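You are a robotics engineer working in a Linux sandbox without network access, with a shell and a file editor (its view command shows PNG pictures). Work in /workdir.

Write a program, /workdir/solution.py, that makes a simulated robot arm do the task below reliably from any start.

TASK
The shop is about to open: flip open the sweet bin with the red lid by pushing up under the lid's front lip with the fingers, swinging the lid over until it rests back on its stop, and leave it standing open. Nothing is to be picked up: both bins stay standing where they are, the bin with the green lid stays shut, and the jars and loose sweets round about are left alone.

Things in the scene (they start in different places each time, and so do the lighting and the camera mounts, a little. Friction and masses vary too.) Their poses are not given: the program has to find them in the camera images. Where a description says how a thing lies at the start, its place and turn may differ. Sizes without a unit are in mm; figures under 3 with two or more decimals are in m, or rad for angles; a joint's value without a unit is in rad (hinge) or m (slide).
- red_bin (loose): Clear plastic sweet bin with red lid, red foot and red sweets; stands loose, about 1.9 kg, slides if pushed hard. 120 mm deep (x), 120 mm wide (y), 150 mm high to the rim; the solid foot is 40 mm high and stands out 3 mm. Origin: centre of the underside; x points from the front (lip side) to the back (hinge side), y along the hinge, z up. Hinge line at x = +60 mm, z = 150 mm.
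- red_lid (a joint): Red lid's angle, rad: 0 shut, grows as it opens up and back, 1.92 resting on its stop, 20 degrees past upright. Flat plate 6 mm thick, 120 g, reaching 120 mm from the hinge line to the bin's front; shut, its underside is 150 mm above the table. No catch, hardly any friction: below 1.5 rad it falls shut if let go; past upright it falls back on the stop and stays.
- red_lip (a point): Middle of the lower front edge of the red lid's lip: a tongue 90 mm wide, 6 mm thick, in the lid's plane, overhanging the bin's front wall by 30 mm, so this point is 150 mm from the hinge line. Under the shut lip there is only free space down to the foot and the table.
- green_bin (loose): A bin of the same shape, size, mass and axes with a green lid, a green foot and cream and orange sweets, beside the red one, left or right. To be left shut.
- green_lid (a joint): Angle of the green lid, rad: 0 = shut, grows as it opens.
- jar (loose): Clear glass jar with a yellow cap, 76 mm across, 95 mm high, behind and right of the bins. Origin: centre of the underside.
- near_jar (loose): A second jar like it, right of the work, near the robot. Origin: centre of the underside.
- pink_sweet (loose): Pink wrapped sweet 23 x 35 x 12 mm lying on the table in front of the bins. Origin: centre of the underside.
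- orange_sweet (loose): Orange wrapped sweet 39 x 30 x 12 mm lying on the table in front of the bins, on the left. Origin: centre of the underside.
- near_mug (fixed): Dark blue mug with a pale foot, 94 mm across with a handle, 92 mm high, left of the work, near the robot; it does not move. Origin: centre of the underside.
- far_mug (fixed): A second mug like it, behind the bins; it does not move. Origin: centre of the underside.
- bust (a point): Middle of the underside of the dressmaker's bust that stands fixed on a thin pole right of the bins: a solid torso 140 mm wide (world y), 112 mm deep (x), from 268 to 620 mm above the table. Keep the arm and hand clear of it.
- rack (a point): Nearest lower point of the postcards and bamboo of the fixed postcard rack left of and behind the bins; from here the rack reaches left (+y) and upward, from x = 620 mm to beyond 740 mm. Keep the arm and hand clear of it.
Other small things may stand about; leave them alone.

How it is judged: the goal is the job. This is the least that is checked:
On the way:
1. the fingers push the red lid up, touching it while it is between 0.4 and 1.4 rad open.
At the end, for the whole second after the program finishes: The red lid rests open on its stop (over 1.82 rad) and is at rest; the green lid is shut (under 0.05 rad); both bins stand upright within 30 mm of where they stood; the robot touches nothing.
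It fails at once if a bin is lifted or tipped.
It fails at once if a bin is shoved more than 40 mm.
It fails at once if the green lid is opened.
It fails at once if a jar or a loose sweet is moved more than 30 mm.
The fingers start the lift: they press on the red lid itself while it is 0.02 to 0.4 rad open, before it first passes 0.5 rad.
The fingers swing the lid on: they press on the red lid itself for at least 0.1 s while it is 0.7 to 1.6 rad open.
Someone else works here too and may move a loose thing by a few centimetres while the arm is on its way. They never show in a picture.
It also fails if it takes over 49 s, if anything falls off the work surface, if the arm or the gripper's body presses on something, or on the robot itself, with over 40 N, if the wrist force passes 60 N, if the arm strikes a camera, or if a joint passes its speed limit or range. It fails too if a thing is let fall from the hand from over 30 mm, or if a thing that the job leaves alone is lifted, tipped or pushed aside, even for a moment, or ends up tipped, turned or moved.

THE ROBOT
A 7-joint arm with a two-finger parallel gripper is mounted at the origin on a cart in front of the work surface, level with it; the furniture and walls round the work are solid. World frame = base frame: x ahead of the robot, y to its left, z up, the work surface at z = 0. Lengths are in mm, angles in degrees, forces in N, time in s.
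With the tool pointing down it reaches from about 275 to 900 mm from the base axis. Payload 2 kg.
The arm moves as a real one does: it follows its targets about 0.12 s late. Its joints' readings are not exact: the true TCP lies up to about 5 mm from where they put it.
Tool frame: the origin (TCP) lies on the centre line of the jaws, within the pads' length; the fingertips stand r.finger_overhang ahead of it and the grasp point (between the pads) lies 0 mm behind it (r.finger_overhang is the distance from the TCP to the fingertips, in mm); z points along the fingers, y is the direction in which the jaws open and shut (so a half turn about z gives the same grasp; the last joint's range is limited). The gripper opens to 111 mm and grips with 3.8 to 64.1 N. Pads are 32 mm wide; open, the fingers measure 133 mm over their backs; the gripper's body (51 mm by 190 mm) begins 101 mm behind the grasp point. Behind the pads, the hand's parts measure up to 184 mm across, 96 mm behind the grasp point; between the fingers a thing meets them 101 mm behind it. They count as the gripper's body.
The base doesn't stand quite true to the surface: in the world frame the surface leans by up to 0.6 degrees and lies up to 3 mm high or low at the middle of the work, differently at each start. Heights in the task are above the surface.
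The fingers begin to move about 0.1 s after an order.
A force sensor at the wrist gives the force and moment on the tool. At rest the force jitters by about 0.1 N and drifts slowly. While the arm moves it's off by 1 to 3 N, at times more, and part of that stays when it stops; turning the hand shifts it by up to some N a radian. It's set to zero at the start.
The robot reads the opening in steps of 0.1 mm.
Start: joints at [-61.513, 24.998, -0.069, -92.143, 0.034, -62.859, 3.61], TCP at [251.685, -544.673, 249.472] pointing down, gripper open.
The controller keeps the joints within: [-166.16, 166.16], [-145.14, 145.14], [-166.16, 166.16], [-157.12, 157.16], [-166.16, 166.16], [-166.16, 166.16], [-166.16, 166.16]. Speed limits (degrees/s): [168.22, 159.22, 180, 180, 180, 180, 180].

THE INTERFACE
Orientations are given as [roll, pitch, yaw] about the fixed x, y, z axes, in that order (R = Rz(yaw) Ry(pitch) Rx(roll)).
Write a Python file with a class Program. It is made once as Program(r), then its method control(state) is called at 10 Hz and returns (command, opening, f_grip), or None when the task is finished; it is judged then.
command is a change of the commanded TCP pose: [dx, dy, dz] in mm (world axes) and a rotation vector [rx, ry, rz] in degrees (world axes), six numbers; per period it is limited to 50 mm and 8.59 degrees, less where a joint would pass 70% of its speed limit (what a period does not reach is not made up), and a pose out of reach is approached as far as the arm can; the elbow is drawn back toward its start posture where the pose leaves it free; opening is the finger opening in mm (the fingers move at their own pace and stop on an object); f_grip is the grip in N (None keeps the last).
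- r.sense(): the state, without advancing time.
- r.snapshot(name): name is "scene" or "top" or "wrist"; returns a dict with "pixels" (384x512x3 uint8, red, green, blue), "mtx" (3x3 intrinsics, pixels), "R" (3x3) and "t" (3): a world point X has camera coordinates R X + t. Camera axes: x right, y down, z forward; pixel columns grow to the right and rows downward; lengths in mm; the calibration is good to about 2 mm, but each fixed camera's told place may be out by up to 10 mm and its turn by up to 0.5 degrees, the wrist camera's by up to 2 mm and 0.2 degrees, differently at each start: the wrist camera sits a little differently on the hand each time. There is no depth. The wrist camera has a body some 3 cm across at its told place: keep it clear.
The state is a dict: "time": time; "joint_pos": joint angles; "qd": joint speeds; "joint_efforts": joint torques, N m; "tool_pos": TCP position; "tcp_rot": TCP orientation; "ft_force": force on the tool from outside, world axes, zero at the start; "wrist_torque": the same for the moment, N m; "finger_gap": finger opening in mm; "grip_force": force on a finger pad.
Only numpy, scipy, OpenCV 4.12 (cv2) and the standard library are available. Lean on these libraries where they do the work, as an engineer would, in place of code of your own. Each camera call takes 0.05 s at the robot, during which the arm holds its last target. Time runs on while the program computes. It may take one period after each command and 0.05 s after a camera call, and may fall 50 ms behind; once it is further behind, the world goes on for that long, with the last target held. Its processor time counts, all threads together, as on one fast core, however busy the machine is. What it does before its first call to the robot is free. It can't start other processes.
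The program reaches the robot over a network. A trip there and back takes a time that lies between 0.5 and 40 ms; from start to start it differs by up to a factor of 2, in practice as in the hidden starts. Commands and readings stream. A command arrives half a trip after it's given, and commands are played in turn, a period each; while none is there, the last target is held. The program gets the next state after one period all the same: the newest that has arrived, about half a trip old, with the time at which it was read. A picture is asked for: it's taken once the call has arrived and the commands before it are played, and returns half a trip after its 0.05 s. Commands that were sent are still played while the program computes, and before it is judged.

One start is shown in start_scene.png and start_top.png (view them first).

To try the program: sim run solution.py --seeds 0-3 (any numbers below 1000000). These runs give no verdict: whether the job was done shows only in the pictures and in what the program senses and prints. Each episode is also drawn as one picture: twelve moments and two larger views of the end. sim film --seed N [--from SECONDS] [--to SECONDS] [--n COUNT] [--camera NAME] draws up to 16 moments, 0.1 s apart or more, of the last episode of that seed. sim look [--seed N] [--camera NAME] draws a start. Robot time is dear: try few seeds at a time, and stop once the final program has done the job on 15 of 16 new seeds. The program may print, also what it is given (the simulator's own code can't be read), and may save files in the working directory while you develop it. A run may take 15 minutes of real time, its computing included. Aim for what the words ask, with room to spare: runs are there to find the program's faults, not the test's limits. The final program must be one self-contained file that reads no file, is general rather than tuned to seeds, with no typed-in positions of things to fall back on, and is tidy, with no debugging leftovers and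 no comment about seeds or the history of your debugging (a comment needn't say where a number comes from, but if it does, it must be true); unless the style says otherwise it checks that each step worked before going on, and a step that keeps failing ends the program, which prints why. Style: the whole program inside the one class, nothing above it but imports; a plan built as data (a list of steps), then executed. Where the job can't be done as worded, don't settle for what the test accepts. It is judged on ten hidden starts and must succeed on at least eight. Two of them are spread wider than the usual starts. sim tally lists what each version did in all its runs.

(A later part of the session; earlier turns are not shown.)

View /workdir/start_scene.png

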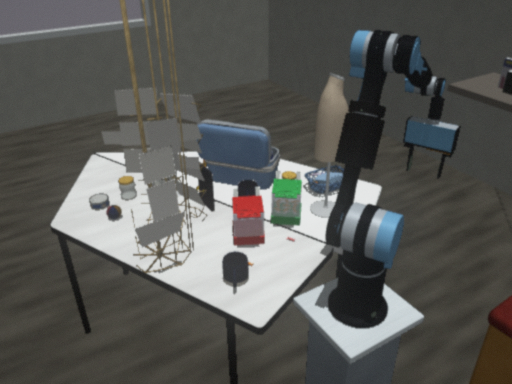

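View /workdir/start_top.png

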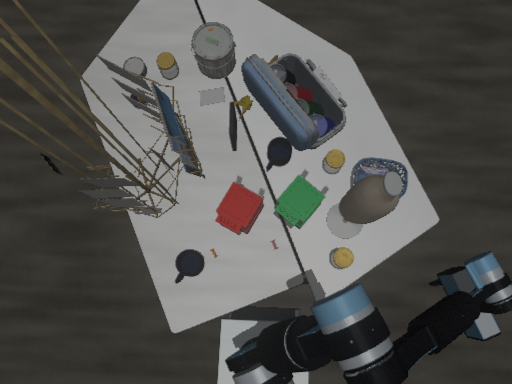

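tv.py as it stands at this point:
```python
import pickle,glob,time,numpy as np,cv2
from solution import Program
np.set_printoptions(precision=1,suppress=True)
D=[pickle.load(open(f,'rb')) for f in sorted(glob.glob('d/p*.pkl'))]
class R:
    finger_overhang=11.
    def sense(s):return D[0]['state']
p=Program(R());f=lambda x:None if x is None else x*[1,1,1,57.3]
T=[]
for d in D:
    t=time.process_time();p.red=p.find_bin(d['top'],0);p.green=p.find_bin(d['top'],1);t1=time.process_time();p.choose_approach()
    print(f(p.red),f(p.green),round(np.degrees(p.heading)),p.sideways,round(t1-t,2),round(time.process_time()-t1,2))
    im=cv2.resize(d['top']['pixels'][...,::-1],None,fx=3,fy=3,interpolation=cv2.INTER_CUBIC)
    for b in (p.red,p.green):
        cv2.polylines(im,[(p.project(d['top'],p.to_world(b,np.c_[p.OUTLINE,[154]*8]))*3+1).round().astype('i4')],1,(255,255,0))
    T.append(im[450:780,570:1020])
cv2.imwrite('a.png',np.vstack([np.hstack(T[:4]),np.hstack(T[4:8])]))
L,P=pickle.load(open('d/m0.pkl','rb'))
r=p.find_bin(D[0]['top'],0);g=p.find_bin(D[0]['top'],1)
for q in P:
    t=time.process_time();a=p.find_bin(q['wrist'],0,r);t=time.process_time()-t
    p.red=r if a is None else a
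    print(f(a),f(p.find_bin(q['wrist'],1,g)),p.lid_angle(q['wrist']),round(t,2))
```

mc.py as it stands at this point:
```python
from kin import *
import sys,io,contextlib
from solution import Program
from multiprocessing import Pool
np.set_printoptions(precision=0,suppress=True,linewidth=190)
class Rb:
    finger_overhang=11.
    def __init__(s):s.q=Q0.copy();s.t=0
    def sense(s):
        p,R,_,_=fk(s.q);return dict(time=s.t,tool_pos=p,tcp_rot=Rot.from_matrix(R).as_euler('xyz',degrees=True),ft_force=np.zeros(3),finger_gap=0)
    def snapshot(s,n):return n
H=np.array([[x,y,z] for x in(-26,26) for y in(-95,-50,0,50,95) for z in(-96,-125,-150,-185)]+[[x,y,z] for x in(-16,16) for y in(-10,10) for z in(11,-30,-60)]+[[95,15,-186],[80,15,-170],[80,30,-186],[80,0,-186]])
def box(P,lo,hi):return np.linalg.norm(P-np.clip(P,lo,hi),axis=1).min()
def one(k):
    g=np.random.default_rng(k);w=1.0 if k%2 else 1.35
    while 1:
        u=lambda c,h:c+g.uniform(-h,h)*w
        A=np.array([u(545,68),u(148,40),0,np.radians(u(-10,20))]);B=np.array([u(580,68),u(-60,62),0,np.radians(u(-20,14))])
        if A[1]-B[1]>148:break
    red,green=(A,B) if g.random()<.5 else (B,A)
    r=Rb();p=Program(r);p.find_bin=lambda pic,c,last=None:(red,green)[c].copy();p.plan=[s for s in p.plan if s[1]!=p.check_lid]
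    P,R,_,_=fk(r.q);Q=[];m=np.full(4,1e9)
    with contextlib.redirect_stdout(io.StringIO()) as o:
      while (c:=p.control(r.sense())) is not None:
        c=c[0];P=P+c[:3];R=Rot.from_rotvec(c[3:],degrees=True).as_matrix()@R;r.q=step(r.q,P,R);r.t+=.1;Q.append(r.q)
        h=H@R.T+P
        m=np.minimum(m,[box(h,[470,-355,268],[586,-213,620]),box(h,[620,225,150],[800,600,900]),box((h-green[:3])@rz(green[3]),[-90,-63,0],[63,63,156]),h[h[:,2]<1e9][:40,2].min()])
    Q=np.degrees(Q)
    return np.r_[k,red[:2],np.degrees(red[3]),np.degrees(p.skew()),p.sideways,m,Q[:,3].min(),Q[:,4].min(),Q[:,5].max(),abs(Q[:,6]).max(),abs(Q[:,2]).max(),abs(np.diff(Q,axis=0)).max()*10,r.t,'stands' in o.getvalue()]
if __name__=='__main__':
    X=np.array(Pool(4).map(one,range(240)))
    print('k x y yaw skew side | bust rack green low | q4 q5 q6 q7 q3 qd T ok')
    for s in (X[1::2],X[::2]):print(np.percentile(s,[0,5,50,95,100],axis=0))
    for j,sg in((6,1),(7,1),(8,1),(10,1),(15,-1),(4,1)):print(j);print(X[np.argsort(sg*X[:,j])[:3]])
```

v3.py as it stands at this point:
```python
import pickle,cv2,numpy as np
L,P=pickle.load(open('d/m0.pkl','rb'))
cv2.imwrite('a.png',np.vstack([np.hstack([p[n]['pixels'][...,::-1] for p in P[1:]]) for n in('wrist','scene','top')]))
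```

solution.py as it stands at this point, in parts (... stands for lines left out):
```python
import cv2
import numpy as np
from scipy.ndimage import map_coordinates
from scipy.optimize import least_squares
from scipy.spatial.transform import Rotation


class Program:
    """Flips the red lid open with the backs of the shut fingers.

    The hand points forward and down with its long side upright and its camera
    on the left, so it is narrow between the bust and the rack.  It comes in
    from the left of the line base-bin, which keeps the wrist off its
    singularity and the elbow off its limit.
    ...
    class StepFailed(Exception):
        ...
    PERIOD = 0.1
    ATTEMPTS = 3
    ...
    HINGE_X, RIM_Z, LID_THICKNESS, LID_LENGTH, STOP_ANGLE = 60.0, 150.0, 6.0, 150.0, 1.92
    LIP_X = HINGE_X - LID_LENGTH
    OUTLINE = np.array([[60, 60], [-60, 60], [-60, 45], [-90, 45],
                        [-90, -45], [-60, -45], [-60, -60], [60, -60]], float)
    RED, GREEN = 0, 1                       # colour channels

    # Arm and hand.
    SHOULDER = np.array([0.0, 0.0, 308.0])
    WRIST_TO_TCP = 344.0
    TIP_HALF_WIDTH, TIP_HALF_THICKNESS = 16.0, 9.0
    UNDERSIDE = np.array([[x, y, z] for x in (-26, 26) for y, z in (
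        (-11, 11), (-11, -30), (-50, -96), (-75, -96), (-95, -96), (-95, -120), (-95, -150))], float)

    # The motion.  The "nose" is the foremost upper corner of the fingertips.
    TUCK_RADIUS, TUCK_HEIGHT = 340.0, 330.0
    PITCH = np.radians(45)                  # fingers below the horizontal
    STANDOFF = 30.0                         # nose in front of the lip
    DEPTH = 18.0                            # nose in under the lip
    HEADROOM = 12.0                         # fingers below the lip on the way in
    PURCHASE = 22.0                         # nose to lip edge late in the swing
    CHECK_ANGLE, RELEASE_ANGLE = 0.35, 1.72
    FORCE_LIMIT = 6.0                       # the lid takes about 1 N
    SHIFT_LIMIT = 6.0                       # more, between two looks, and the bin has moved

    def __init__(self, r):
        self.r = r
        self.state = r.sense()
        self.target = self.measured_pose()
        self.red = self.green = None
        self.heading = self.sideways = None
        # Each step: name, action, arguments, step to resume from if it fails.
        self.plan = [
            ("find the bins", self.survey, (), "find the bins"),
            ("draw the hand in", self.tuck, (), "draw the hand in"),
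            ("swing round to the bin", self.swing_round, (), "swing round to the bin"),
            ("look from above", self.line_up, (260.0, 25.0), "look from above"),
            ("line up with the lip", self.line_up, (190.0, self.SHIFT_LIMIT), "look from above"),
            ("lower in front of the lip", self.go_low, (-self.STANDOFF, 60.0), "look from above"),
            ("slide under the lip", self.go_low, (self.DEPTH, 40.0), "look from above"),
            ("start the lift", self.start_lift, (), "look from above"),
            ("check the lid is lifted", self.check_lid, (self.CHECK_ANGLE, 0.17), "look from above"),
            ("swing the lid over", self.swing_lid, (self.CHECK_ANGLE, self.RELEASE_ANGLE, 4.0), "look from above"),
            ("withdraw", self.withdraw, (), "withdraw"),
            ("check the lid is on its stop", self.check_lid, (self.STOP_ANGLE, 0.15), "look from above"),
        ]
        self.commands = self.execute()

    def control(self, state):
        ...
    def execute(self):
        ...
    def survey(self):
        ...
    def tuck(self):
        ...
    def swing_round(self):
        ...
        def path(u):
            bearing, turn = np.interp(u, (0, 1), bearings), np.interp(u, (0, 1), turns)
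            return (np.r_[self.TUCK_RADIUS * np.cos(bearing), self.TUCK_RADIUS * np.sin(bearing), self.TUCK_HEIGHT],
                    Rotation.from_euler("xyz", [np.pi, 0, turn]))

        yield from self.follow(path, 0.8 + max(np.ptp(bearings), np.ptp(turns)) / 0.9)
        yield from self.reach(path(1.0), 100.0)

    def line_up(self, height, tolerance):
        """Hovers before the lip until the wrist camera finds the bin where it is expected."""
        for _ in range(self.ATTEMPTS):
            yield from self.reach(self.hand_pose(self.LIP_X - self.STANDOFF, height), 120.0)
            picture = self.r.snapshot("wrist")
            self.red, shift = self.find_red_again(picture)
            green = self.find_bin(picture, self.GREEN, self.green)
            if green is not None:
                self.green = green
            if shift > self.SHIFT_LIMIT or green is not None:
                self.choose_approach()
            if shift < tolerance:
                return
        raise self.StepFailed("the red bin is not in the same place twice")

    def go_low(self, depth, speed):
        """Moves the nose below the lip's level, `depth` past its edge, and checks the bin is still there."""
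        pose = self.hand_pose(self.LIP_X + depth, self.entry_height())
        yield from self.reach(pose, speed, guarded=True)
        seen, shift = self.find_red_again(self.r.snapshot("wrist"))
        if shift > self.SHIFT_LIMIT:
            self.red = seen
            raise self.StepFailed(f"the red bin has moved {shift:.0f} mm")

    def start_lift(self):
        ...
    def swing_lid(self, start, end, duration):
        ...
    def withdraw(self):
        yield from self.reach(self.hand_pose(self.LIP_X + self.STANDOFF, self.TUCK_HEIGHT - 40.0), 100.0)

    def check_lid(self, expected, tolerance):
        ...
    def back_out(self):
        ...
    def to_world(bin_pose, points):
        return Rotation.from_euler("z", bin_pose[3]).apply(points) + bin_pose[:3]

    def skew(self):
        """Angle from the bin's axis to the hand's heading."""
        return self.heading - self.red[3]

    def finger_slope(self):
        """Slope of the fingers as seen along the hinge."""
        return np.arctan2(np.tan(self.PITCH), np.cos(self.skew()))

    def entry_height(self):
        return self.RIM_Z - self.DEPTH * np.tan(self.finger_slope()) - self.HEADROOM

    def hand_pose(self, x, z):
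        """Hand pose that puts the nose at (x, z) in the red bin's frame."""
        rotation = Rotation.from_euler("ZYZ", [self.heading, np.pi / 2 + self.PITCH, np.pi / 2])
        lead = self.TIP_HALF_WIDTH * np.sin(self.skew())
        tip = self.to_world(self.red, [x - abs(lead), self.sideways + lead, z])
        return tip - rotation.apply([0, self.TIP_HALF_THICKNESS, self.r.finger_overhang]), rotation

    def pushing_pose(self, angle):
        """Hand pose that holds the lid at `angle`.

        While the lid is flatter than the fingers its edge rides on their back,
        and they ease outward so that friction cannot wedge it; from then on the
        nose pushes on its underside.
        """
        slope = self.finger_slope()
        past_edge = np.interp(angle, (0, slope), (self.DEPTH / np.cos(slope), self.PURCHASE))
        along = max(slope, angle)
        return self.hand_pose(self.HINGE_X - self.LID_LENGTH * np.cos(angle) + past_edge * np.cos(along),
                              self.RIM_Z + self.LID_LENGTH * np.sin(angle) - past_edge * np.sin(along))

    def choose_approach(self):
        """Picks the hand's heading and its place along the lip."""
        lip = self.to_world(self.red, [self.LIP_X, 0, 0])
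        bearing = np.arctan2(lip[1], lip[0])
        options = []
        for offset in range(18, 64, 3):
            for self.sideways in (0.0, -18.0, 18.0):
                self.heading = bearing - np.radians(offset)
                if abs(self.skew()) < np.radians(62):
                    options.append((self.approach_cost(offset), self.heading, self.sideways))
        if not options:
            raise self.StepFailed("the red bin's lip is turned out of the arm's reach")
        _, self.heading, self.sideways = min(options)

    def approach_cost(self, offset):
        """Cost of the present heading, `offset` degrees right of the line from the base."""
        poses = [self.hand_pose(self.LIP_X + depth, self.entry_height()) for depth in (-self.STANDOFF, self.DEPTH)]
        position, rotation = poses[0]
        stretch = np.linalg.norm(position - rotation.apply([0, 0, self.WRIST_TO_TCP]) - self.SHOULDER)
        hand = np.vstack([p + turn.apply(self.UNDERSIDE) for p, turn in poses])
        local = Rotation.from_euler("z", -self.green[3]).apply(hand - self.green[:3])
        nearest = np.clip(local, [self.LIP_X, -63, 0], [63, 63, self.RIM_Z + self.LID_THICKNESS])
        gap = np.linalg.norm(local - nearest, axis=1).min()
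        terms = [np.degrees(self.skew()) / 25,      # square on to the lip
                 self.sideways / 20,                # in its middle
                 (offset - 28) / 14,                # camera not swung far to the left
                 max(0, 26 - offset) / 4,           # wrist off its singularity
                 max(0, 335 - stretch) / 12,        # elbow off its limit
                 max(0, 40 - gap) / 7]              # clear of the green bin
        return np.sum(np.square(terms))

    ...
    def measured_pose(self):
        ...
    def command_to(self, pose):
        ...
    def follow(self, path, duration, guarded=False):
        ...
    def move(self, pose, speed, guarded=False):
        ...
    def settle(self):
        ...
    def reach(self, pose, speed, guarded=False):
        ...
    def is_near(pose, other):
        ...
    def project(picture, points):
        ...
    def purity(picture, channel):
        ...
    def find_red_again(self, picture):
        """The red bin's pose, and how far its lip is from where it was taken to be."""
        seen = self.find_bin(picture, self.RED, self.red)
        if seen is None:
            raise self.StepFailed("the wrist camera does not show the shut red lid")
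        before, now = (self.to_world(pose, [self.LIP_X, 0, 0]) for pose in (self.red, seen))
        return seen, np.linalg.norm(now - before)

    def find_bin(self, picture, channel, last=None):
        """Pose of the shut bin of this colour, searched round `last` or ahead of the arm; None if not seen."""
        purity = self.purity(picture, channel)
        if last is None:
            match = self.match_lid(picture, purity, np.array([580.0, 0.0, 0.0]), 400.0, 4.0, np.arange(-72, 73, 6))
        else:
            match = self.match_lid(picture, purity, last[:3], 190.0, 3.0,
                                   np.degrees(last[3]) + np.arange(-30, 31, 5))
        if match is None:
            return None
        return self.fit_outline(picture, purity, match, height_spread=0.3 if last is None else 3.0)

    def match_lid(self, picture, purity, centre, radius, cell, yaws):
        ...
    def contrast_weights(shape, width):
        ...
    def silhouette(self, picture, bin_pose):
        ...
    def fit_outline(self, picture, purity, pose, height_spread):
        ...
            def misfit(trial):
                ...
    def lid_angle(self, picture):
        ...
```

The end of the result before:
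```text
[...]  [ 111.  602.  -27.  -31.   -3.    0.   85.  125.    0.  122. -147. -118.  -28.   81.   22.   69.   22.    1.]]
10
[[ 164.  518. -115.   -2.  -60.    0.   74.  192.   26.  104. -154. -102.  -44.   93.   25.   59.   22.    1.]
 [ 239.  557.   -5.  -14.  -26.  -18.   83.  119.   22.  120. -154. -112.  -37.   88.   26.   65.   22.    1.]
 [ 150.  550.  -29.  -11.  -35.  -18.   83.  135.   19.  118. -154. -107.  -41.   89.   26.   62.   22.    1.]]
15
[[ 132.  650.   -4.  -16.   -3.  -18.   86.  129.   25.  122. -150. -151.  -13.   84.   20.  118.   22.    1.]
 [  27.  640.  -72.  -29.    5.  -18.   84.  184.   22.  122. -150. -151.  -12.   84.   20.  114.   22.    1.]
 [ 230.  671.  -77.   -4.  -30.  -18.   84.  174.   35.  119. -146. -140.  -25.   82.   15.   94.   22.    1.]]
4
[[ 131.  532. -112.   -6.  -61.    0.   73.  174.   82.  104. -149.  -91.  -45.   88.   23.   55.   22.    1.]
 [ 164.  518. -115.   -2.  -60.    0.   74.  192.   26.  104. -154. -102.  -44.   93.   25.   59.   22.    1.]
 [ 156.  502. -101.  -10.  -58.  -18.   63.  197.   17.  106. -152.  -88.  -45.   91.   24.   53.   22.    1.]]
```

```bash
cd /workdir; python3 - <<'E'
s=open('solution.py').read()
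def rp(a,b):
    global s
    assert s.count(a)==1,a
    s=s.replace(a,b)
rp('''# fingers below the horizontal
''','''# fingers below the horizontal
    LATE_PITCH = np.radians(30)             # flatter at the end, so the hand stays well behind the nose
''')
rp("def hand_pose(self, x, z):","def hand_pose(self, x, z, pitch=PITCH):")
rp("np.pi / 2 + self.PITCH, np.pi / 2]","np.pi / 2 + pitch, np.pi / 2]")
rp('''        along = max(slope, angle)
''','''        along = max(slope, angle)
        pitch = np.interp(angle, (slope, self.RELEASE_ANGLE), (self.PITCH, self.LATE_PITCH))
''')
rp("past_edge * np.sin(along))","past_edge * np.sin(along), pitch)")
rp('''        yield from self.reach(self.hand_pose(self.LIP_X + self.STANDOFF, self.TUCK_HEIGHT - 40.0), 100.0)''','''        yield from self.reach(self.hand_pose(-40.0, 280.0, self.LATE_PITCH), 100.0)''')
rp("(0.0, -18.0, 18.0)","(0.0, -18.0)")
rp("335 - stretch) / 12","320 - stretch) / 10")
rp("range(18, 64, 3)","range(20, 64, 3)")
open('solution.py','w').write(s)
s=open('mc.py').read()
rp("if A[1]-B[1]>148:break","if A[1]-B[1]>148 and abs(B[0]-A[0]-36)<50*w:break")
open('mc.py','w').write(s)
E
OMP_NUM_THREADS=1 python3 mc.py
cat > mkdbg.py <<'E'
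import sys
s=open('solution.py').read().replace('class Program:','class Base:')
s+='''

import pickle
class Program(Base):
    def __init__(s,r):
        class W:
            finger_overhang=r.finger_overhang
            def sense(_): return r.sense()
            def snapshot(_,n):
                p=r.snapshot(n); s.pics.append((s.state['time'],n,p)); return p
        s.pics=[];s.log=[]
        np.set_printoptions(precision=1,suppress=True,linewidth=200)
        super().__init__(W())
    def find_bin(s,p,c,last=None):
        x=super().find_bin(p,c,last)
        if c==0: print(round(s.state['time'],1),'red',None if x is None else x*[1,1,1,57.3])
        elif last is None or x is None: print('   green',None if x is None else x*[1,1,1,57.3])
        return x
    def lid_angle(s,p):
        a=super().lid_angle(p);print(round(s.state['time'],1),'angle',a);return a
    def follow(s,path,d,guarded=False):
        n=len(s.log)-1
        yield from super().follow(path,d,guarded)
        if guarded:
            F=np.array([l['ft_force'] for l in s.log[n:]]);F-=F[0];print('   F',np.linalg.norm(F,axis=1).max().round(1),F[-1])
    def control(s,st):
        s.log.append(st);c=super().control(st)
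        if c is None:
            Q=np.array([l['joint_pos'] for l in s.log]);print('skew',round(np.degrees(s.skew())),s.sideways,Q.min(0),Q.max(0))
            pickle.dump((s.log,s.pics),open('d/r_%d_%d.pkl'%tuple(s.red[:2]),'wb'))
        return c
'''
open('dbg.py','w').write(s)
E
python3 mkdbg.py; sim run dbg.py --seeds 3-4
```

```text
k x y yaw skew side | bust rack green low | q4 q5 q6 q7 q3 qd T ok
[[   1.  482. -122.  -34.  -51.  -18.   30.    6.    0.  112. -154. -143.  -45.   78.   18.   56.   22.    1.]
 [  13.  491.  -98.  -32.  -40.  -18.   73.   40.   19.  117. -152. -137.  -44.   82.   20.   58.   22.    1.]
 [ 120.  565.   54.  -15.  -15.    0.   83.  102.   83.  121. -150. -116.  -36.   84.   25.   68.   22.    1.]
 [ 227.  632.  178.    5.   15.    0.   87.  179.  177.  122. -148.  -93.  -25.   87.   31.   86.   22.    1.]
 [ 239.  645.  188.   10.   19.    0.   87.  206.  194.  122. -144.  -83.  -21.   89.   32.   96.   23.    1.]]
[[   0.  459. -140.  -39.  -61.  -18.   42.    0.    0.  103. -155. -154.  -46.   73.   16.   54.   21.    1.]
 [  12.  491. -131.  -35.  -50.  -18.   63.    9.   20.  112. -153. -137.  -45.   79.   18.   56.   22.    1.]
 [ 119.  582.   -9.  -16.  -18.    0.   83.  112.   91.  121. -150. -121.  -36.   84.   24.   69.   22.    1.]
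 [ 226.  657.  191.   13.   16.    0.   87.  193.  185.  122. -144.  -89.  -24.   89.   30.   91.   22.    1.]
 [ 238.  668.  198.   17.   21.    0.   87.  201.  225.  122. -138.  -79.  -19.   94.   33.   96.   23.    1.]]
6
[[  25.  562. -122.  -29.  -22.  -18.   30.  206.   28.  121. -152. -113.  -38.   86.   23.   65.   22.    1.]
 [ 112.  491. -131.  -20.  -50.    0.   42.  201.   42.  112. -151.  -84.  -45.   87.   26.   54.   21.    1.]
 [ 144.  569. -129.  -30.  -18.    0.   44.  196.  112.  121. -151. -115.  -37.   84.   23.   68.   22.    1.]]
7
[[ 124.  597.  179.   15.  -33.    0.   84.    0.  102.  119. -150. -121.  -35.   84.   23.   73.   22.    1.]
 [ 170.  598.  198.    9.  -22.    0.   84.    0.  217.  121. -149. -125.  -31.   83.   24.   77.   22.    1.]
 [ 174.  631.  191.    9.  -17.    0.   84.    0.  225.  121. -148. -136.  -25.   82.   21.   91.   23.    1.]]
8
[[  31.  553.  -49.   -6.  -48.    0.   84.  104.    0.  113. -150.  -94.  -44.   86.   24.   58.   22.    1.]
 [  36.  562.  -29.  -20.  -24.    0.   84.  110.    0.  120. -150. -104.  -42.   84.   25.   63.   22.    1.]
 [  56.  621.  -53.  -30.    0.  -18.   87.  163.    5.  122. -150. -135.  -26.   83.   21.   82.   22.    1.]]
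10
[[ 164.  518. -115.   -2.  -59.    0.   74.  167.   29.  105. -155. -104.  -44.   94.   25.   59.   22.    1.]
 [ 150.  550.  -29.  -11.  -34.  -18.   83.  122.   22.  118. -155. -109.  -41.   89.   26.   63.   22.    1.]
 [ 130.  488.  -74.  -10.  -54.  -18.   82.  160.   20.  109. -154.  -89.  -45.   92.   27.   54.   22.    1.]]
15
[[  35.  643.  -95.  -32.    4.    0.   84.  174.   39.  122. -147. -143.  -21.   82.   18.   96.   22.    1.]
 [   0.  660.   -7.  -39.   21.  -18.   87.  128.    9.  121. -145. -154.  -19.   80.   18.   96.   22.    1.]
 [ 138.  660.    1.  -17.   -7.  -18.   87.  109.   40.  122. -147. -140.  -23.   82.   18.   93.   22.    1.]]
4
[[ 154.  529.  -76.   -2.  -61.    0.   83.  126.   88.  103. -151.  -92.  -45.   90.   24.   56.   22.    1.]
 [ 164.  518. -115.   -2.  -59.    0.   74.  167.   29.  105. -155. -104.  -44.   94.   25.   59.   22.    1.]
 [ 156.  502. -101.  -10.  -57.  -18.   63.  181.   20.  107. -153.  -90.  -45.   91.   25.   54.   22.    1.]]
seed 3: ran (24.87 s)
  peaks (forces smoothed over 0.04 s; joint_speed as a share of its limit): {'wrist_N': 0.89, 'joint_speed': 0.32}
  printed:
    0.3 red [508.2 185.7  -0.    9.9]
       green [ 549.9 -119.6   -0.   -25.1]
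    9.0 red [513.1 200.6  -6.5  10.3]
    10.5 red [514.6 199.5  -6.   10.1]
       F 1.3 [ 0.2 -0.4  0. ]
    12.4 red [513.3 199.2  -3.3   9.8]
       F 1.8 [-0.3  0.3 -0.3]
    14.5 red [512.7 198.7  -3.    9.8]
       F 1.2 [-0.8 -0.9 -0.3]
       F 2.2 [ 0.7  0.7 -0.3]
    17.0 angle 0.36
       F 2.2 [ 0.2 -0.5  0.5]
    23.5 angle 1.89
    The red lid stands open on its stop.
    skew -34 0.0 [ -61.5   -9.7  -11.5 -150.5  -99.8  -67.9  -36.1] [ 66.9  28.7  22.8 -92.1   2.6 -43.1  86.9]
seed 4: ran (24.22 s)
  peaks (forces smoothed over 0.04 s; joint_speed as a share of its limit): {'wrist_N': 0.81, 'joint_speed': 0.38}
  printed:
    0.3 red [613.1 -98.1  -0.  -13. ]
       green [549.7 117.   -0.  -29.5]
    8.8 red [ 632.7 -101.2   -1.4  -12.5]
       green None
    10.2 red [ 633.1 -101.9    0.1  -12.4]
       green None
       F 1.7 [ 0.4 -0.3 -0.3]
    12.1 red [ 633.9 -102.6    1.2  -12.3]
       F 2.1 [-0.5  0.9 -0.1]
    13.9 red [ 631.8 -102.4    1.5  -12.4]
       F 1.1 [-0.6  0.4 -0.7]
       F 1.3 [-0.8 -0.1  0.1]
    16.5 angle 0.36
       F 2.1 [0.2 0.6 0.6]
    22.9 angle 1.89
    The red lid stands open on its stop.
    skew -25 0.0 [ -61.5   -7.6   -5.8 -149.4 -131.5  -67.9  -49.7] [ 12.   27.3  14.4 -92.2   1.  -32.2  83. ]
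seed 3 drawn, picture: /workdir/pics/film_11_3.png
seed 4 drawn, picture: /workdir/pics/film_11_4.png
2 run
```

View /workdir/pics/film_11_3.png

```bash
cd /workdir; cat > v6.py <<'E'
import pickle,cv2,numpy as np,glob,sys,os
fs=sorted(glob.glob('d/r_*'),key=os.path.getmtime)[-int(sys.argv[1]):]
rows=[]
for f in fs:
    L,P=pickle.load(open(f,'rb'));print(f)
    I=[cv2.resize(p['pixels'][...,::-1],(340,255),interpolation=cv2.INTER_AREA) for t,n,p in P if n=='wrist'][-6:]
    rows.append(np.hstack(I+[I[0]*0]*(6-len(I))))
cv2.imwrite('a.png',np.vstack(rows))
E
python3 v6.py 2; sim film --seed 4 --from 13 --to 22 --n 12 --camera scene
```

View /workdir/a.png

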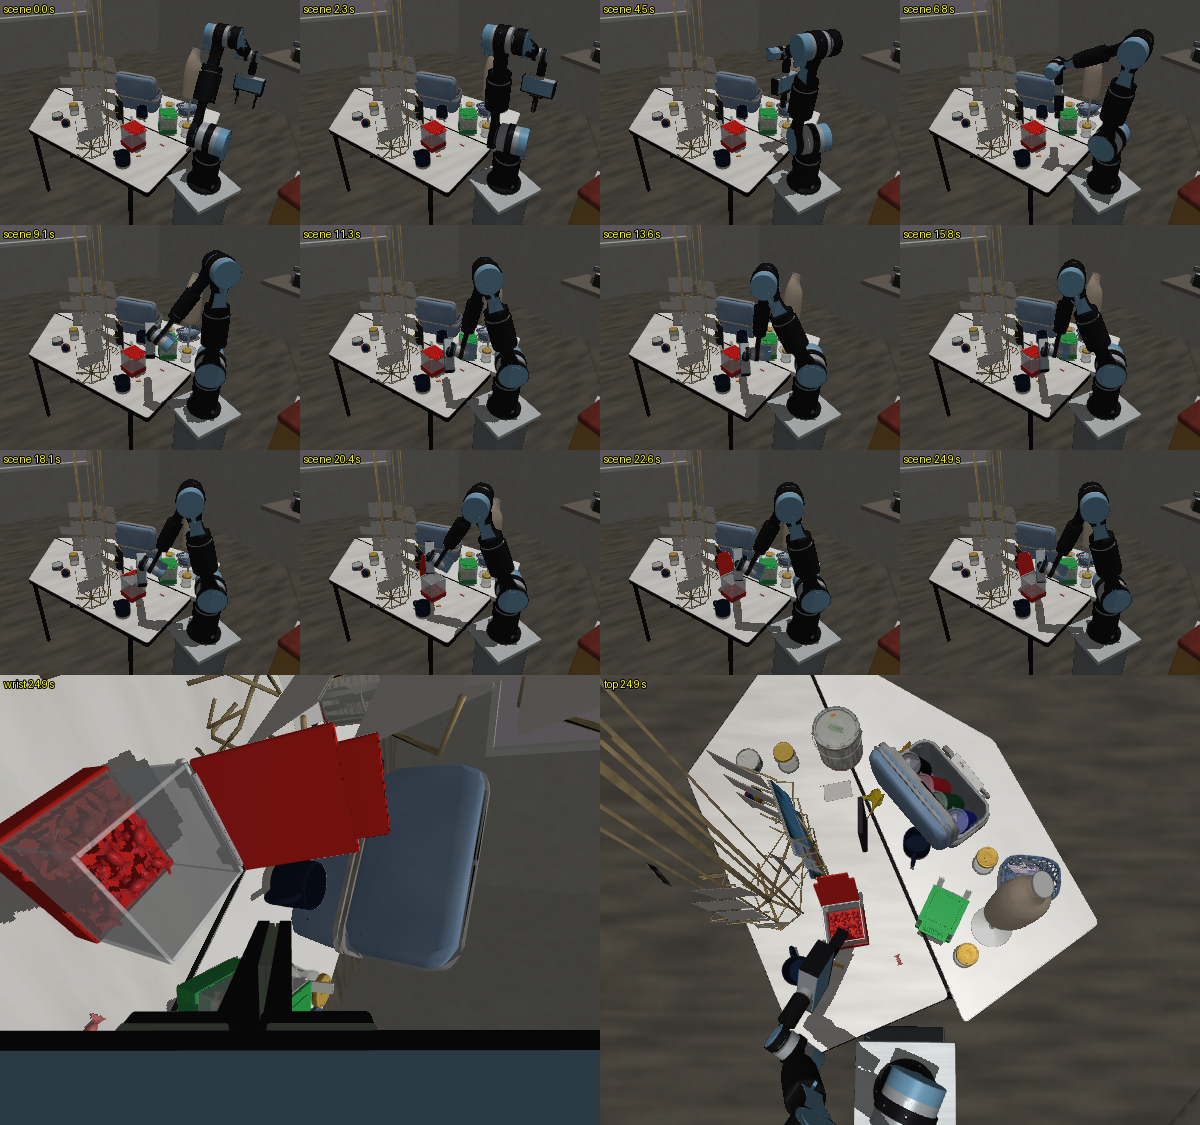

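```text
d/r_514_199.pkl
d/r_633_-101.pkl
picture: /workdir/pics/part_0_4.png
```

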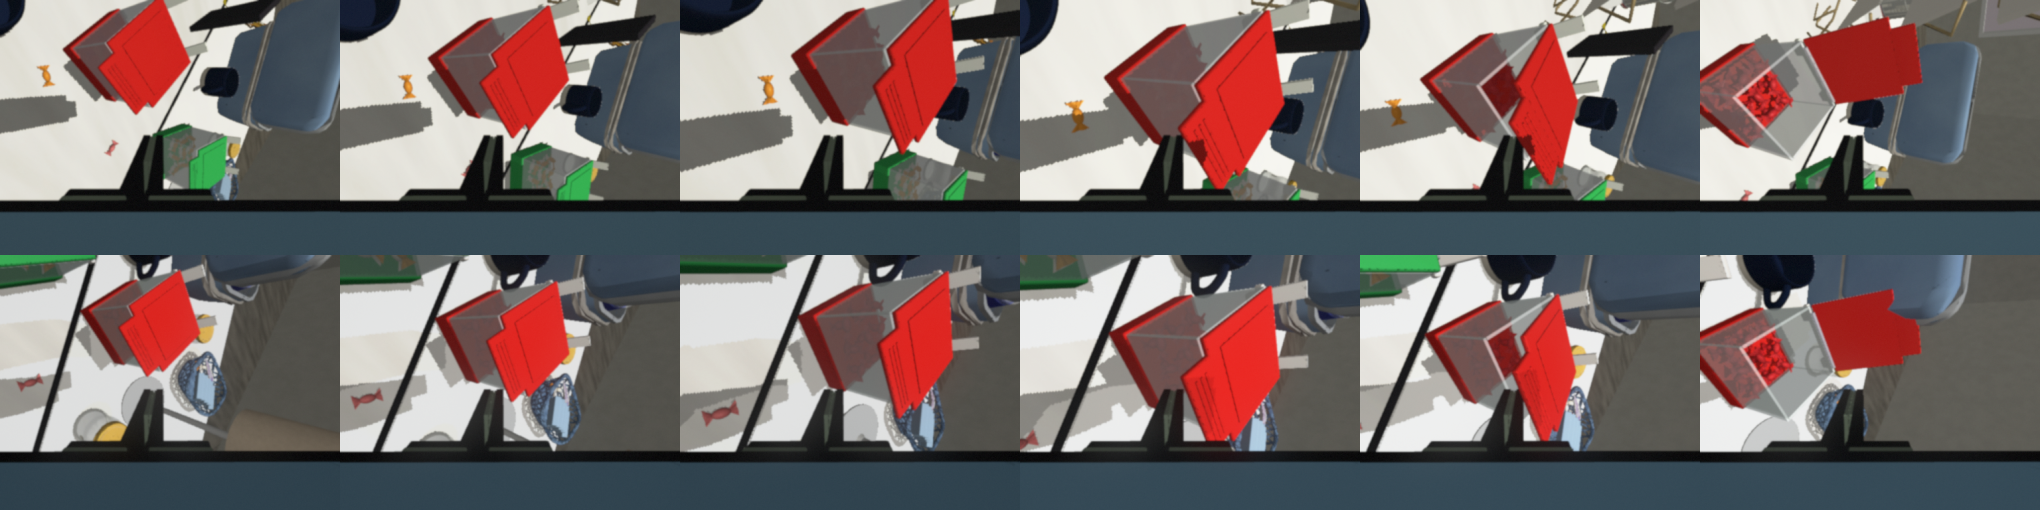

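```bash
cd /workdir; python3 - <<'E'
s=open('solution.py').read()
def rp(a,b):
    global s
    assert s.count(a)==1,a
    s=s.replace(a,b)
def between(a,b,new):
    global s
    i=s.index(a);j=s.index(b,i);s=s[:i]+new+s[j:]
rp("import cv2\n","import itertools\n\nimport cv2\n")
between("    UNDERSIDE =","\n    # The motion",'''    UNDERSIDE = np.array(                   # points on the lower side of the hand, tool frame
        [[x, -11, z] for x in (-16, 16) for z in (11, -15, -40, -65)]
        + [[x, y, -96] for x in (-26, 26) for y in (-20, -35, -50, -65, -80, -95)]
        + [[x, -95, z] for x in (-26, 26) for z in (-115, -135, -155)], float)
''')
rp("self.heading = self.sideways = None","self.heading = self.roll = self.sideways = None")
rp("(260.0, 25.0)","(260.0,)");rp("(190.0, self.SHIFT_LIMIT)","(190.0,)")
between("    def line_up","    def go_low",'''    def line_up(self, height):
        """Hovers before the lip until the cameras find both bins where they are expected."""
        for _ in range(self.ATTEMPTS + 1):
            yield from self.reach(self.hand_pose(self.LIP_X - self.STANDOFF, height), 120.0)
            self.red, shift = self.find_red_again(self.r.snapshot("wrist"))
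            green_shift = self.update_green(self.r.snapshot("top"))
            if shift < self.SHIFT_LIMIT and green_shift < 2 * self.SHIFT_LIMIT:
                return
            self.choose_approach()
        raise self.StepFailed("the bins are never in the same place twice")

''')
between("    def finger_slope","    def pushing_pose",'''    def finger_slope(self, pitch=PITCH):
        """Slope of the fingers as seen along the hinge."""
        return np.arctan2(np.tan(pitch), np.cos(self.skew()))

    def entry_height(self):
        return self.RIM_Z - self.DEPTH * np.tan(self.finger_slope()) - self.HEADROOM

    def hand_pose(self, x, z, pitch=PITCH):
        """Hand pose that puts the nose at (x, z) in the red bin's frame."""
        in_bin = Rotation.from_euler("ZYZ", [self.skew(), np.pi / 2 + pitch, np.pi / 2 - self.roll])
        tip = in_bin.apply([[i * self.TIP_HALF_WIDTH, j * self.TIP_HALF_THICKNESS, self.r.finger_overhang]
                            for i in (-1, 1) for j in (-1, 1)])
        nose_x = tip[:, 0].max()
        nose_z = (tip[:, 2] - (nose_x - tip[:, 0]) * np.tan(self.finger_slope(pitch))).max()
        y = self.sideways + self.TIP_HALF_WIDTH * np.sin(self.skew()) - tip[:, 1].mean()
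        return self.to_world(self.red, [x - nose_x, y, z - nose_z]), Rotation.from_euler("z", self.red[3]) * in_bin

''')
between("    def choose_approach","        poses = [",'''    def choose_approach(self):
        """Picks the hand's heading, its roll about the fingers and its place along the lip."""
        lip = self.to_world(self.red, [self.LIP_X, 0, 0])
        bearing = np.arctan2(lip[1], lip[0])
        options = []
        for offset, roll, sideways in itertools.product(range(20, 64, 3), np.radians([0, 15, 30]), (0.0, -18.0)):
            self.heading, self.roll, self.sideways = bearing - np.radians(offset), roll, sideways
            if abs(self.skew()) < np.radians(62):
                options.append((self.approach_cost(offset), self.heading, roll, sideways))
        if not options:
            raise self.StepFailed("the red bin's lip is turned out of the arm's reach")
        _, self.heading, self.roll, self.sideways = min(options)

    def approach_cost(self, offset):
        """Cost of the present approach, whose heading is `offset` degrees right of the line from the base."""
''')
rp('''                 (offset - 28)''','''                 np.degrees(self.roll) / 30,        # hand upright
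                 (offset - 28)''')
rp("max(0, 40 - gap) / 7","max(0, 45 - gap) / 7")
rp('''    def find_bin(self''','''    def update_green(self, picture):
        """Places the green bin relative to the red one, if the picture shows both; returns how far it moved."""
        red, green = self.find_bin(picture, self.RED), self.find_bin(picture, self.GREEN)
        if red is None or green is None:
            return 0.0
        green[:3] += self.red[:3] - red[:3]
        shift = np.linalg.norm(green[:2] - self.green[:2])
        self.green = green
        return shift

    def find_bin(self''')
open('solution.py','w').write(s)
s=open('mc.py').read()
rp("p.sideways,m","p.sideways-np.degrees(p.roll)*100,m");rp("abs(B[0]-A[0]-36)<50*w","abs(B[0]-A[0]-36)<55*w")
open('mc.py','w').write(s)
s=open('mkdbg.py').read()
rp("if c==0: print","if c==0: print")
rp("s.sideways,Q","s.sideways,'roll',round(np.degrees(s.roll)),Q")
rp("""        if c==0: print(round(s.state['time'],1),'red',None if x is None else x*[1,1,1,57.3])
        elif last is None or x is None: print('   green',None if x is None else x*[1,1,1,57.3])""","""        print((round(s.state['time'],1) if last is not None else '   top'),'RG'[c],None if x is None else x*[1,1,1,57.3],end='\\\\n' if c or (last is not None and s.target[0][2]<170) else ' ')""")
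rp("print('   F',np.linalg.norm(F,axis=1).max().round(1),F[-1])","print('F',np.linalg.norm(F,axis=1).max().round(1),end=' ')")
open('mkdbg.py','w').write(s)
E
OMP_NUM_THREADS=1 python3 mc.py; python3 tv.py | head -8
```

```text
k x y yaw skew side | bust rack green low | q4 q5 q6 q7 q3 qd T ok
[[    1.   482.  -122.   -34.   -54. -3018.    46.     7.    18.   110.  -153.  -141.   -46.    54.    16.    31.    22.     1.]
 [   13.   491.   -99.   -32.   -43. -3018.    73.    39.    37.   116.  -151.  -137.   -44.    55.    17.    42.    22.     1.]
 [  120.   565.    -5.   -14.   -18.     0.    83.   103.    82.   121.  -150.  -115.   -37.    83.    24.    65.    22.     1.]
 [  227.   630.   178.     5.    14.     0.    87.   175.   177.   122.  -148.   -90.   -25.    86.    31.    81.    22.     1.]
 [  239.   645.   188.    10.    17.     0.    87.   193.   195.   122.  -144.   -79.   -24.    87.    32.    88.    23.     1.]]
[[    0.   459.  -140.   -39.   -59. -3018.    39.     0.     2.   111.  -155.  -162.   -46.    54.    14.    27.    21.     1.]
 [   12.   488.  -130.   -35.   -51. -3018.    59.    10.    32.   112.  -151.  -137.   -45.    56.    16.    36.    22.     1.]
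 [  119.   581.    -4.   -16.   -15.     0.    83.   108.    90.   121.  -150.  -121.   -36.    83.    22.    68.    22.     1.]
 [  226.   658.   189.    10.    18.     0.    87.   192.   185.   122.  -143.   -85.   -24.    86.    31.    91.    23.     1.]
 [  238.   668.   198.    16.    24.     0.    87.   205.   223.   122.  -137.   -80.   -16.    88.    33.    94.    23.     1.]]
6
[[  112.   491.  -131.   -20.   -50.     0.    39.   205.    45.   112.  -151.   -85.   -45.    88.    26.    54.    21.     1.]
 [  144.   569.  -129.   -30.   -21.     0.    41.   192.   106.   121.  -150.  -109.   -39.    83.    23.    65.    22.     1.]
 [   25.   562.  -122.   -29.   -22. -3000.    46.   185.    55.   116.  -150.  -111.   -39.    55.    17.    43.    22.     1.]]
7
[[ 124.  597.  179.   15.  -33.    0.   84.    0.   98.  119. -150. -122.  -34.   84.   23.   73.   22.    1.]
 [ 170.  598.  198.    9.  -22.    0.   84.    0.  215.  121. -149. -126.  -31.   83.   23.   78.   22.    1.]
 [ 174.  631.  191.    9.  -17.    0.   84.    0.  223.  121. -148. -137.  -25.   82.   21.   92.   23.    1.]]
8
[[   56.   621.   -53.   -30.    -3. -3018.    86.   160.     2.   117.  -149.  -130.   -29.    54.    16.    56.    23.     1.]
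 [  177.   585.   -20.   -29.    -3. -3018.    85.   152.    18.   117.  -152.  -125.   -32.    57.    18.    50.    23.     1.]
 [    0.   660.    -7.   -39.    24. -3018.    87.   114.    18.   115.  -146.  -162.   -16.    66.    15.    80.    23.     1.]]
10
[[  164.   518.  -115.    -2.   -59. -3000.    71.   156.    64.   111.  -155.  -104.   -43.    62.    18.    35.    22.     1.]
 [   36.   562.   -29.   -20.   -21. -3018.    84.   137.    18.   116.  -153.  -116.   -38.    59.    19.    43.    22.     1.]
 [   31.   553.   -49.    -6.   -45. -3018.    83.   119.    28.   121.  -153.  -104.   -42.    57.    18.    37.    22.     1.]]
15
[[ 118.  649. -131.   -9.  -29.    0.   64.  193.  148.  119. -148. -139.  -25.   83.   16.   94.   22.    1.]
 [  14.  646.  -36.  -18.   -9.  -18.   86.  142.   48.  122. -149. -141.  -23.   83.   19.   93.   22.    1.]
 [ 208.  631.  169.    9.  -19.    0.   85.   10.   88.  121. -149. -137.  -25.   83.   21.   92.   22.    1.]]
4
[[  164.   518.  -115.    -2.   -59. -3000.    71.   156.    64.   111.  -155.  -104.   -43.    62.    18.    35.    22.     1.]
 [  156.   502.  -101.   -10.   -57. -3000.    76.   150.    53.   113.  -151.   -85.   -45.    58.    19.    29.    22.     1.]
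 [  130.   488.   -74.   -10.   -57. -3000.    82.   131.    38.   113.  -151.   -80.   -45.    58.    20.    27.    22.     1.]]
[ 646.6 -121.9   -0.   -18.3] [611.9 151.5  -0.   -5.7] -35 0.0 0.06 0.01
[559.9 111.3  -0.    8.6] [611.7 -70.   -0.  -17.2] -35 0.0 0.06 0.02
[562.2 -65.4  -0.  -27.8] [533.7 118.4  -0.  -18.5] -44 0.0 0.06 0.02
[508.2 185.8  -0.    9.9] [ 549.9 -119.6   -0.   -25.1] -28 0.0 0.06 0.02
[613.1 -98.1  -0.  -13. ] [549.7 117.   -0.  -29.5] -43 0.0 0.07 0.02
[483.7 156.9  -0.   -9.3] [556.    3.2  -0.  -15.3] -27 0.0 0.06 0.02
[536.  125.4   0.   -0.9] [539.7 -23.5   0.  -22.2] -31 0.0 0.06 0.02
[514.  118.6  -0.  -22.6] [513.3 -72.9  -0.  -19. ] -24 0.0 0.06 0.02
```

```bash
cd /workdir; python3 mkdbg.py; sim run dbg.py --seeds 10-15; python3 v6.py 6
```

View /workdir/a.png

```text
seed 10: ran (25.04 s)
  peaks (forces smoothed over 0.04 s; joint_speed as a share of its limit): {'wrist_N': 0.99, 'joint_speed': 0.31}
  printed:
       top R [551.  -69.   -0.  -10.6]    top G [602.1 120.7  -0.   19.8]
    8.5 R [557.8 -75.4  -6.2  -9.6]    top R [551.  -68.9  -0.  -10.6]    top G [602.  120.7  -0.   19.8]
    9.5 R [557.7 -75.2  -5.7  -9.6]    top R [551.  -68.9  -0.  -10.6]    top G [602.  120.7  -0.   19.8]
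    10.8 R [558.4 -76.2  -4.5  -9.7]    top R [551.  -68.9  -0.  -10.6]    top G [602.1 120.7  -0.   19.8]
    F 1.5 12.8 R [559.8 -78.   -3.3  -9.5]
    F 1.1 14.8 R [556.5 -77.3  -2.3  -9.6]
    F 1.3 F 0.8 17.3 angle 0.32999999999999996
    F 2.4 23.7 angle 1.89
    The red lid stands open on its stop.
    skew -45 0.0 roll 0 [ -61.5   -8.6  -12.4 -149.8 -102.2  -67.9  -35. ] [ 37.1  29.7  17.3 -92.2   1.3 -41.8  88.2]
seed 11: ran (24.87 s)
  peaks (forces smoothed over 0.04 s; joint_speed as a share of its limit): {'wrist_N': 1.14, 'joint_speed': 0.31}
  printed:
       top R [539.6 -90.   -0.   -7.8]    top G [486.8 241.   -0.    5.4]
    8.5 R [559.1 -91.9  -5.8  -7.7]    top R [539.6 -90.   -0.   -7.8]    top G [486.8 241.   -0.    5.4]
    9.5 R [559.5 -92.6  -6.2  -8. ]    top R [539.6 -89.9  -0.   -7.8]    top G [486.8 241.   -0.    5.4]
    10.8 R [559.3 -92.4  -4.7  -7.6]    top R [539.6 -90.   -0.   -7.8]    top G [486.8 241.   -0.    5.4]
    F 2.1 12.8 R [559.6 -92.8  -3.4  -7.6]
    F 1.7 14.8 R [557.5 -92.6  -2.8  -7.6]
    F 1.6 F 1.4 17.4 angle 0.36
    F 1.7 23.5 angle 1.89
    The red lid stands open on its stop.
    skew -49 0.0 roll 0 [ -61.5   -8.8  -12.7 -149.8 -103.7  -67.9  -34.8] [ 35.1  30.1  17.  -92.2   1.2 -42.1  88.7]
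seed 12: ran (24.96 s)
  peaks (forces smoothed over 0.04 s; joint_speed as a share of its limit): {'wrist_N': 0.89, 'joint_speed': 0.33}
  printed:
       top R [521.5 182.2   0.    6.9]    top G [600.4 -16.6  -0.   -2.2]
    9.0 R [523.2 181.8  -2.5   7.7]    top R [521.5 182.1   0.    6.8]    top G [600.4 -16.6  -0.   -2.2]
    10.6 R [523.6 181.5  -1.3   7.4]    top R [521.5 182.1   0.    6.8]    top G [600.4 -16.6  -0.   -2.2]
    F 1.9 12.5 R [524.4 180.7  -0.6   7.2]
    F 1.2 14.6 R [523.3 180.2  -0.3   7.2]
    F 1.4 F 2.2 17.1 angle 0.36
    F 2.1 23.6 angle 1.92
    The red lid stands open on its stop.
    skew -33 0.0 roll 0 [ -61.5   -9.7  -11.4 -150.6 -100.2  -67.9  -39.1] [ 64.1  27.8  22.3 -92.2   2.6 -42.8  85.7]
seed 13: ran (24.85 s)
  peaks (forces smoothed over 0.04 s; joint_speed as a share of its limit): {'wrist_N': 0.78, 'joint_speed': 0.32}
  printed:
       top R [506.3  98.4   0.  -10.4]    top G [636.4 -68.5  -0.  -14. ]
    9.0 R [501.5  96.6  -1.   -9.8]    top R [506.2  98.5   0.  -10.4]    top G [636.4 -68.6  -0.  -14.1]
    10.5 R [502.3  96.   -0.7  -9.8]    top R [506.3  98.5   0.  -10.5]    top G [636.4 -68.6  -0.  -14. ]
    F 1.6 12.4 R [504.2  94.5  -0.5  -9.6]
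    F 1.5 14.3 R [502.1  94.6   0.1  -9.7]
    F 1.3 F 1.5 16.8 angle 0.36
    F 2.5 23.5 angle 1.92
    The red lid stands open on its stop.
    skew -25 0.0 roll 0 [ -61.5  -10.2  -15.1 -151.2  -93.9  -67.9  -35.8] [ 63.1  27.3  24.  -92.1   2.3 -43.2  86.2]
seed 14: ran (25.74 s, 0.07 s of it while the program computed)
  peaks (forces smoothed over 0.04 s; joint_speed as a share of its limit): {'wrist_N': 1.03, 'joint_speed': 0.35}
  printed:
       top R [578.9 124.6  -0.    5.4]    top G [565.7 -80.5  -0.  -14.2]
    9.2 R [585.8 116.5  -2.    5.1]    top R [578.8 124.6  -0.    5.5]    top G [565.7 -80.5  -0.  -14.2]
    10.2 R [585.8 116.6  -2.    5.2]    top R [578.8 124.6  -0.    5.6]    top G [565.7 -80.5  -0.  -14.2]
    11.6 R [586.2 116.1  -1.5   5. ]    top R [578.8 124.6  -0.    5.5]    top G [565.7 -80.5  -0.  -14.2]
    F 1.7 13.5 R [586.1 115.7   0.1   4.8]
    F 1.4 15.4 R [585.4 115.2   0.    5. ]
    F 1.4 F 2.1 18.0 angle 0.36
    F 1.8 24.4 angle 1.92
    The red lid stands open on its stop.
    skew -34 0.0 roll 0 [ -61.5   -8.6   -5.8 -149.1 -110.7  -67.9  -44.6] [ 45.2  28.3  18.1 -92.2   2.  -39.5  84.8]
seed 15: ran (25.56 s)
  peaks (forces smoothed over 0.04 s; joint_speed as a share of its limit): {'wrist_N': 1.43, 'joint_speed': 0.27}
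  printed:
       top R [596.8 -36.8  -0.  -17.3]    top G [581.7 113.7  -0.   -9.5]
    9.0 R [604.4 -41.3  -6.7 -17. ]    top R [596.7 -36.8  -0.  -17.4]    top G [581.6 113.6  -0.   -9.4]
    10.0 R [604.3 -41.2  -6.3 -16.9]    top R [596.7 -36.8  -0.  -17.4]    top G [581.6 113.6  -0.   -9.4]
    11.5 R [605.5 -42.2  -5.9 -16.9]    top R [596.7 -36.8  -0.  -17.4]    top G [581.6 113.6  -0.   -9.5]
    F 1.8 13.4 R [606.9 -43.6  -4.4 -16.8]
    F 1.2 15.3 R [604.1 -43.1  -4.1 -17. ]
    F 1.1 F 2.0 17.8 angle 0.36
    F 2.4 24.2 angle 1.8599999999999999
    The red lid stands open on its stop.
    skew -23 -18.0 roll 15 [ -61.5   -7.5   -5.8 -149.4 -120.2  -67.9  -44.1] [ 26.   28.   12.5 -92.2   1.4 -35.7  70.8]
seed 10 drawn, picture: /workdir/pics/film_17_10.png
seed 11 drawn, picture: /workdir/pics/film_17_11.png
seed 12 drawn, picture: /workdir/pics/film_17_12.png
seed 13 drawn, picture: /workdir/pics/film_17_13.png
seed 14 drawn, picture: /workdir/pics/film_17_14.png
seed 15 drawn, picture: /workdir/pics/film_17_15.png
6 run
d/r_523_181.pkl
d/r_558_-76.pkl
d/r_502_96.pkl
d/r_559_-92.pkl
d/r_586_116.pkl
d/r_605_-42.pkl
```

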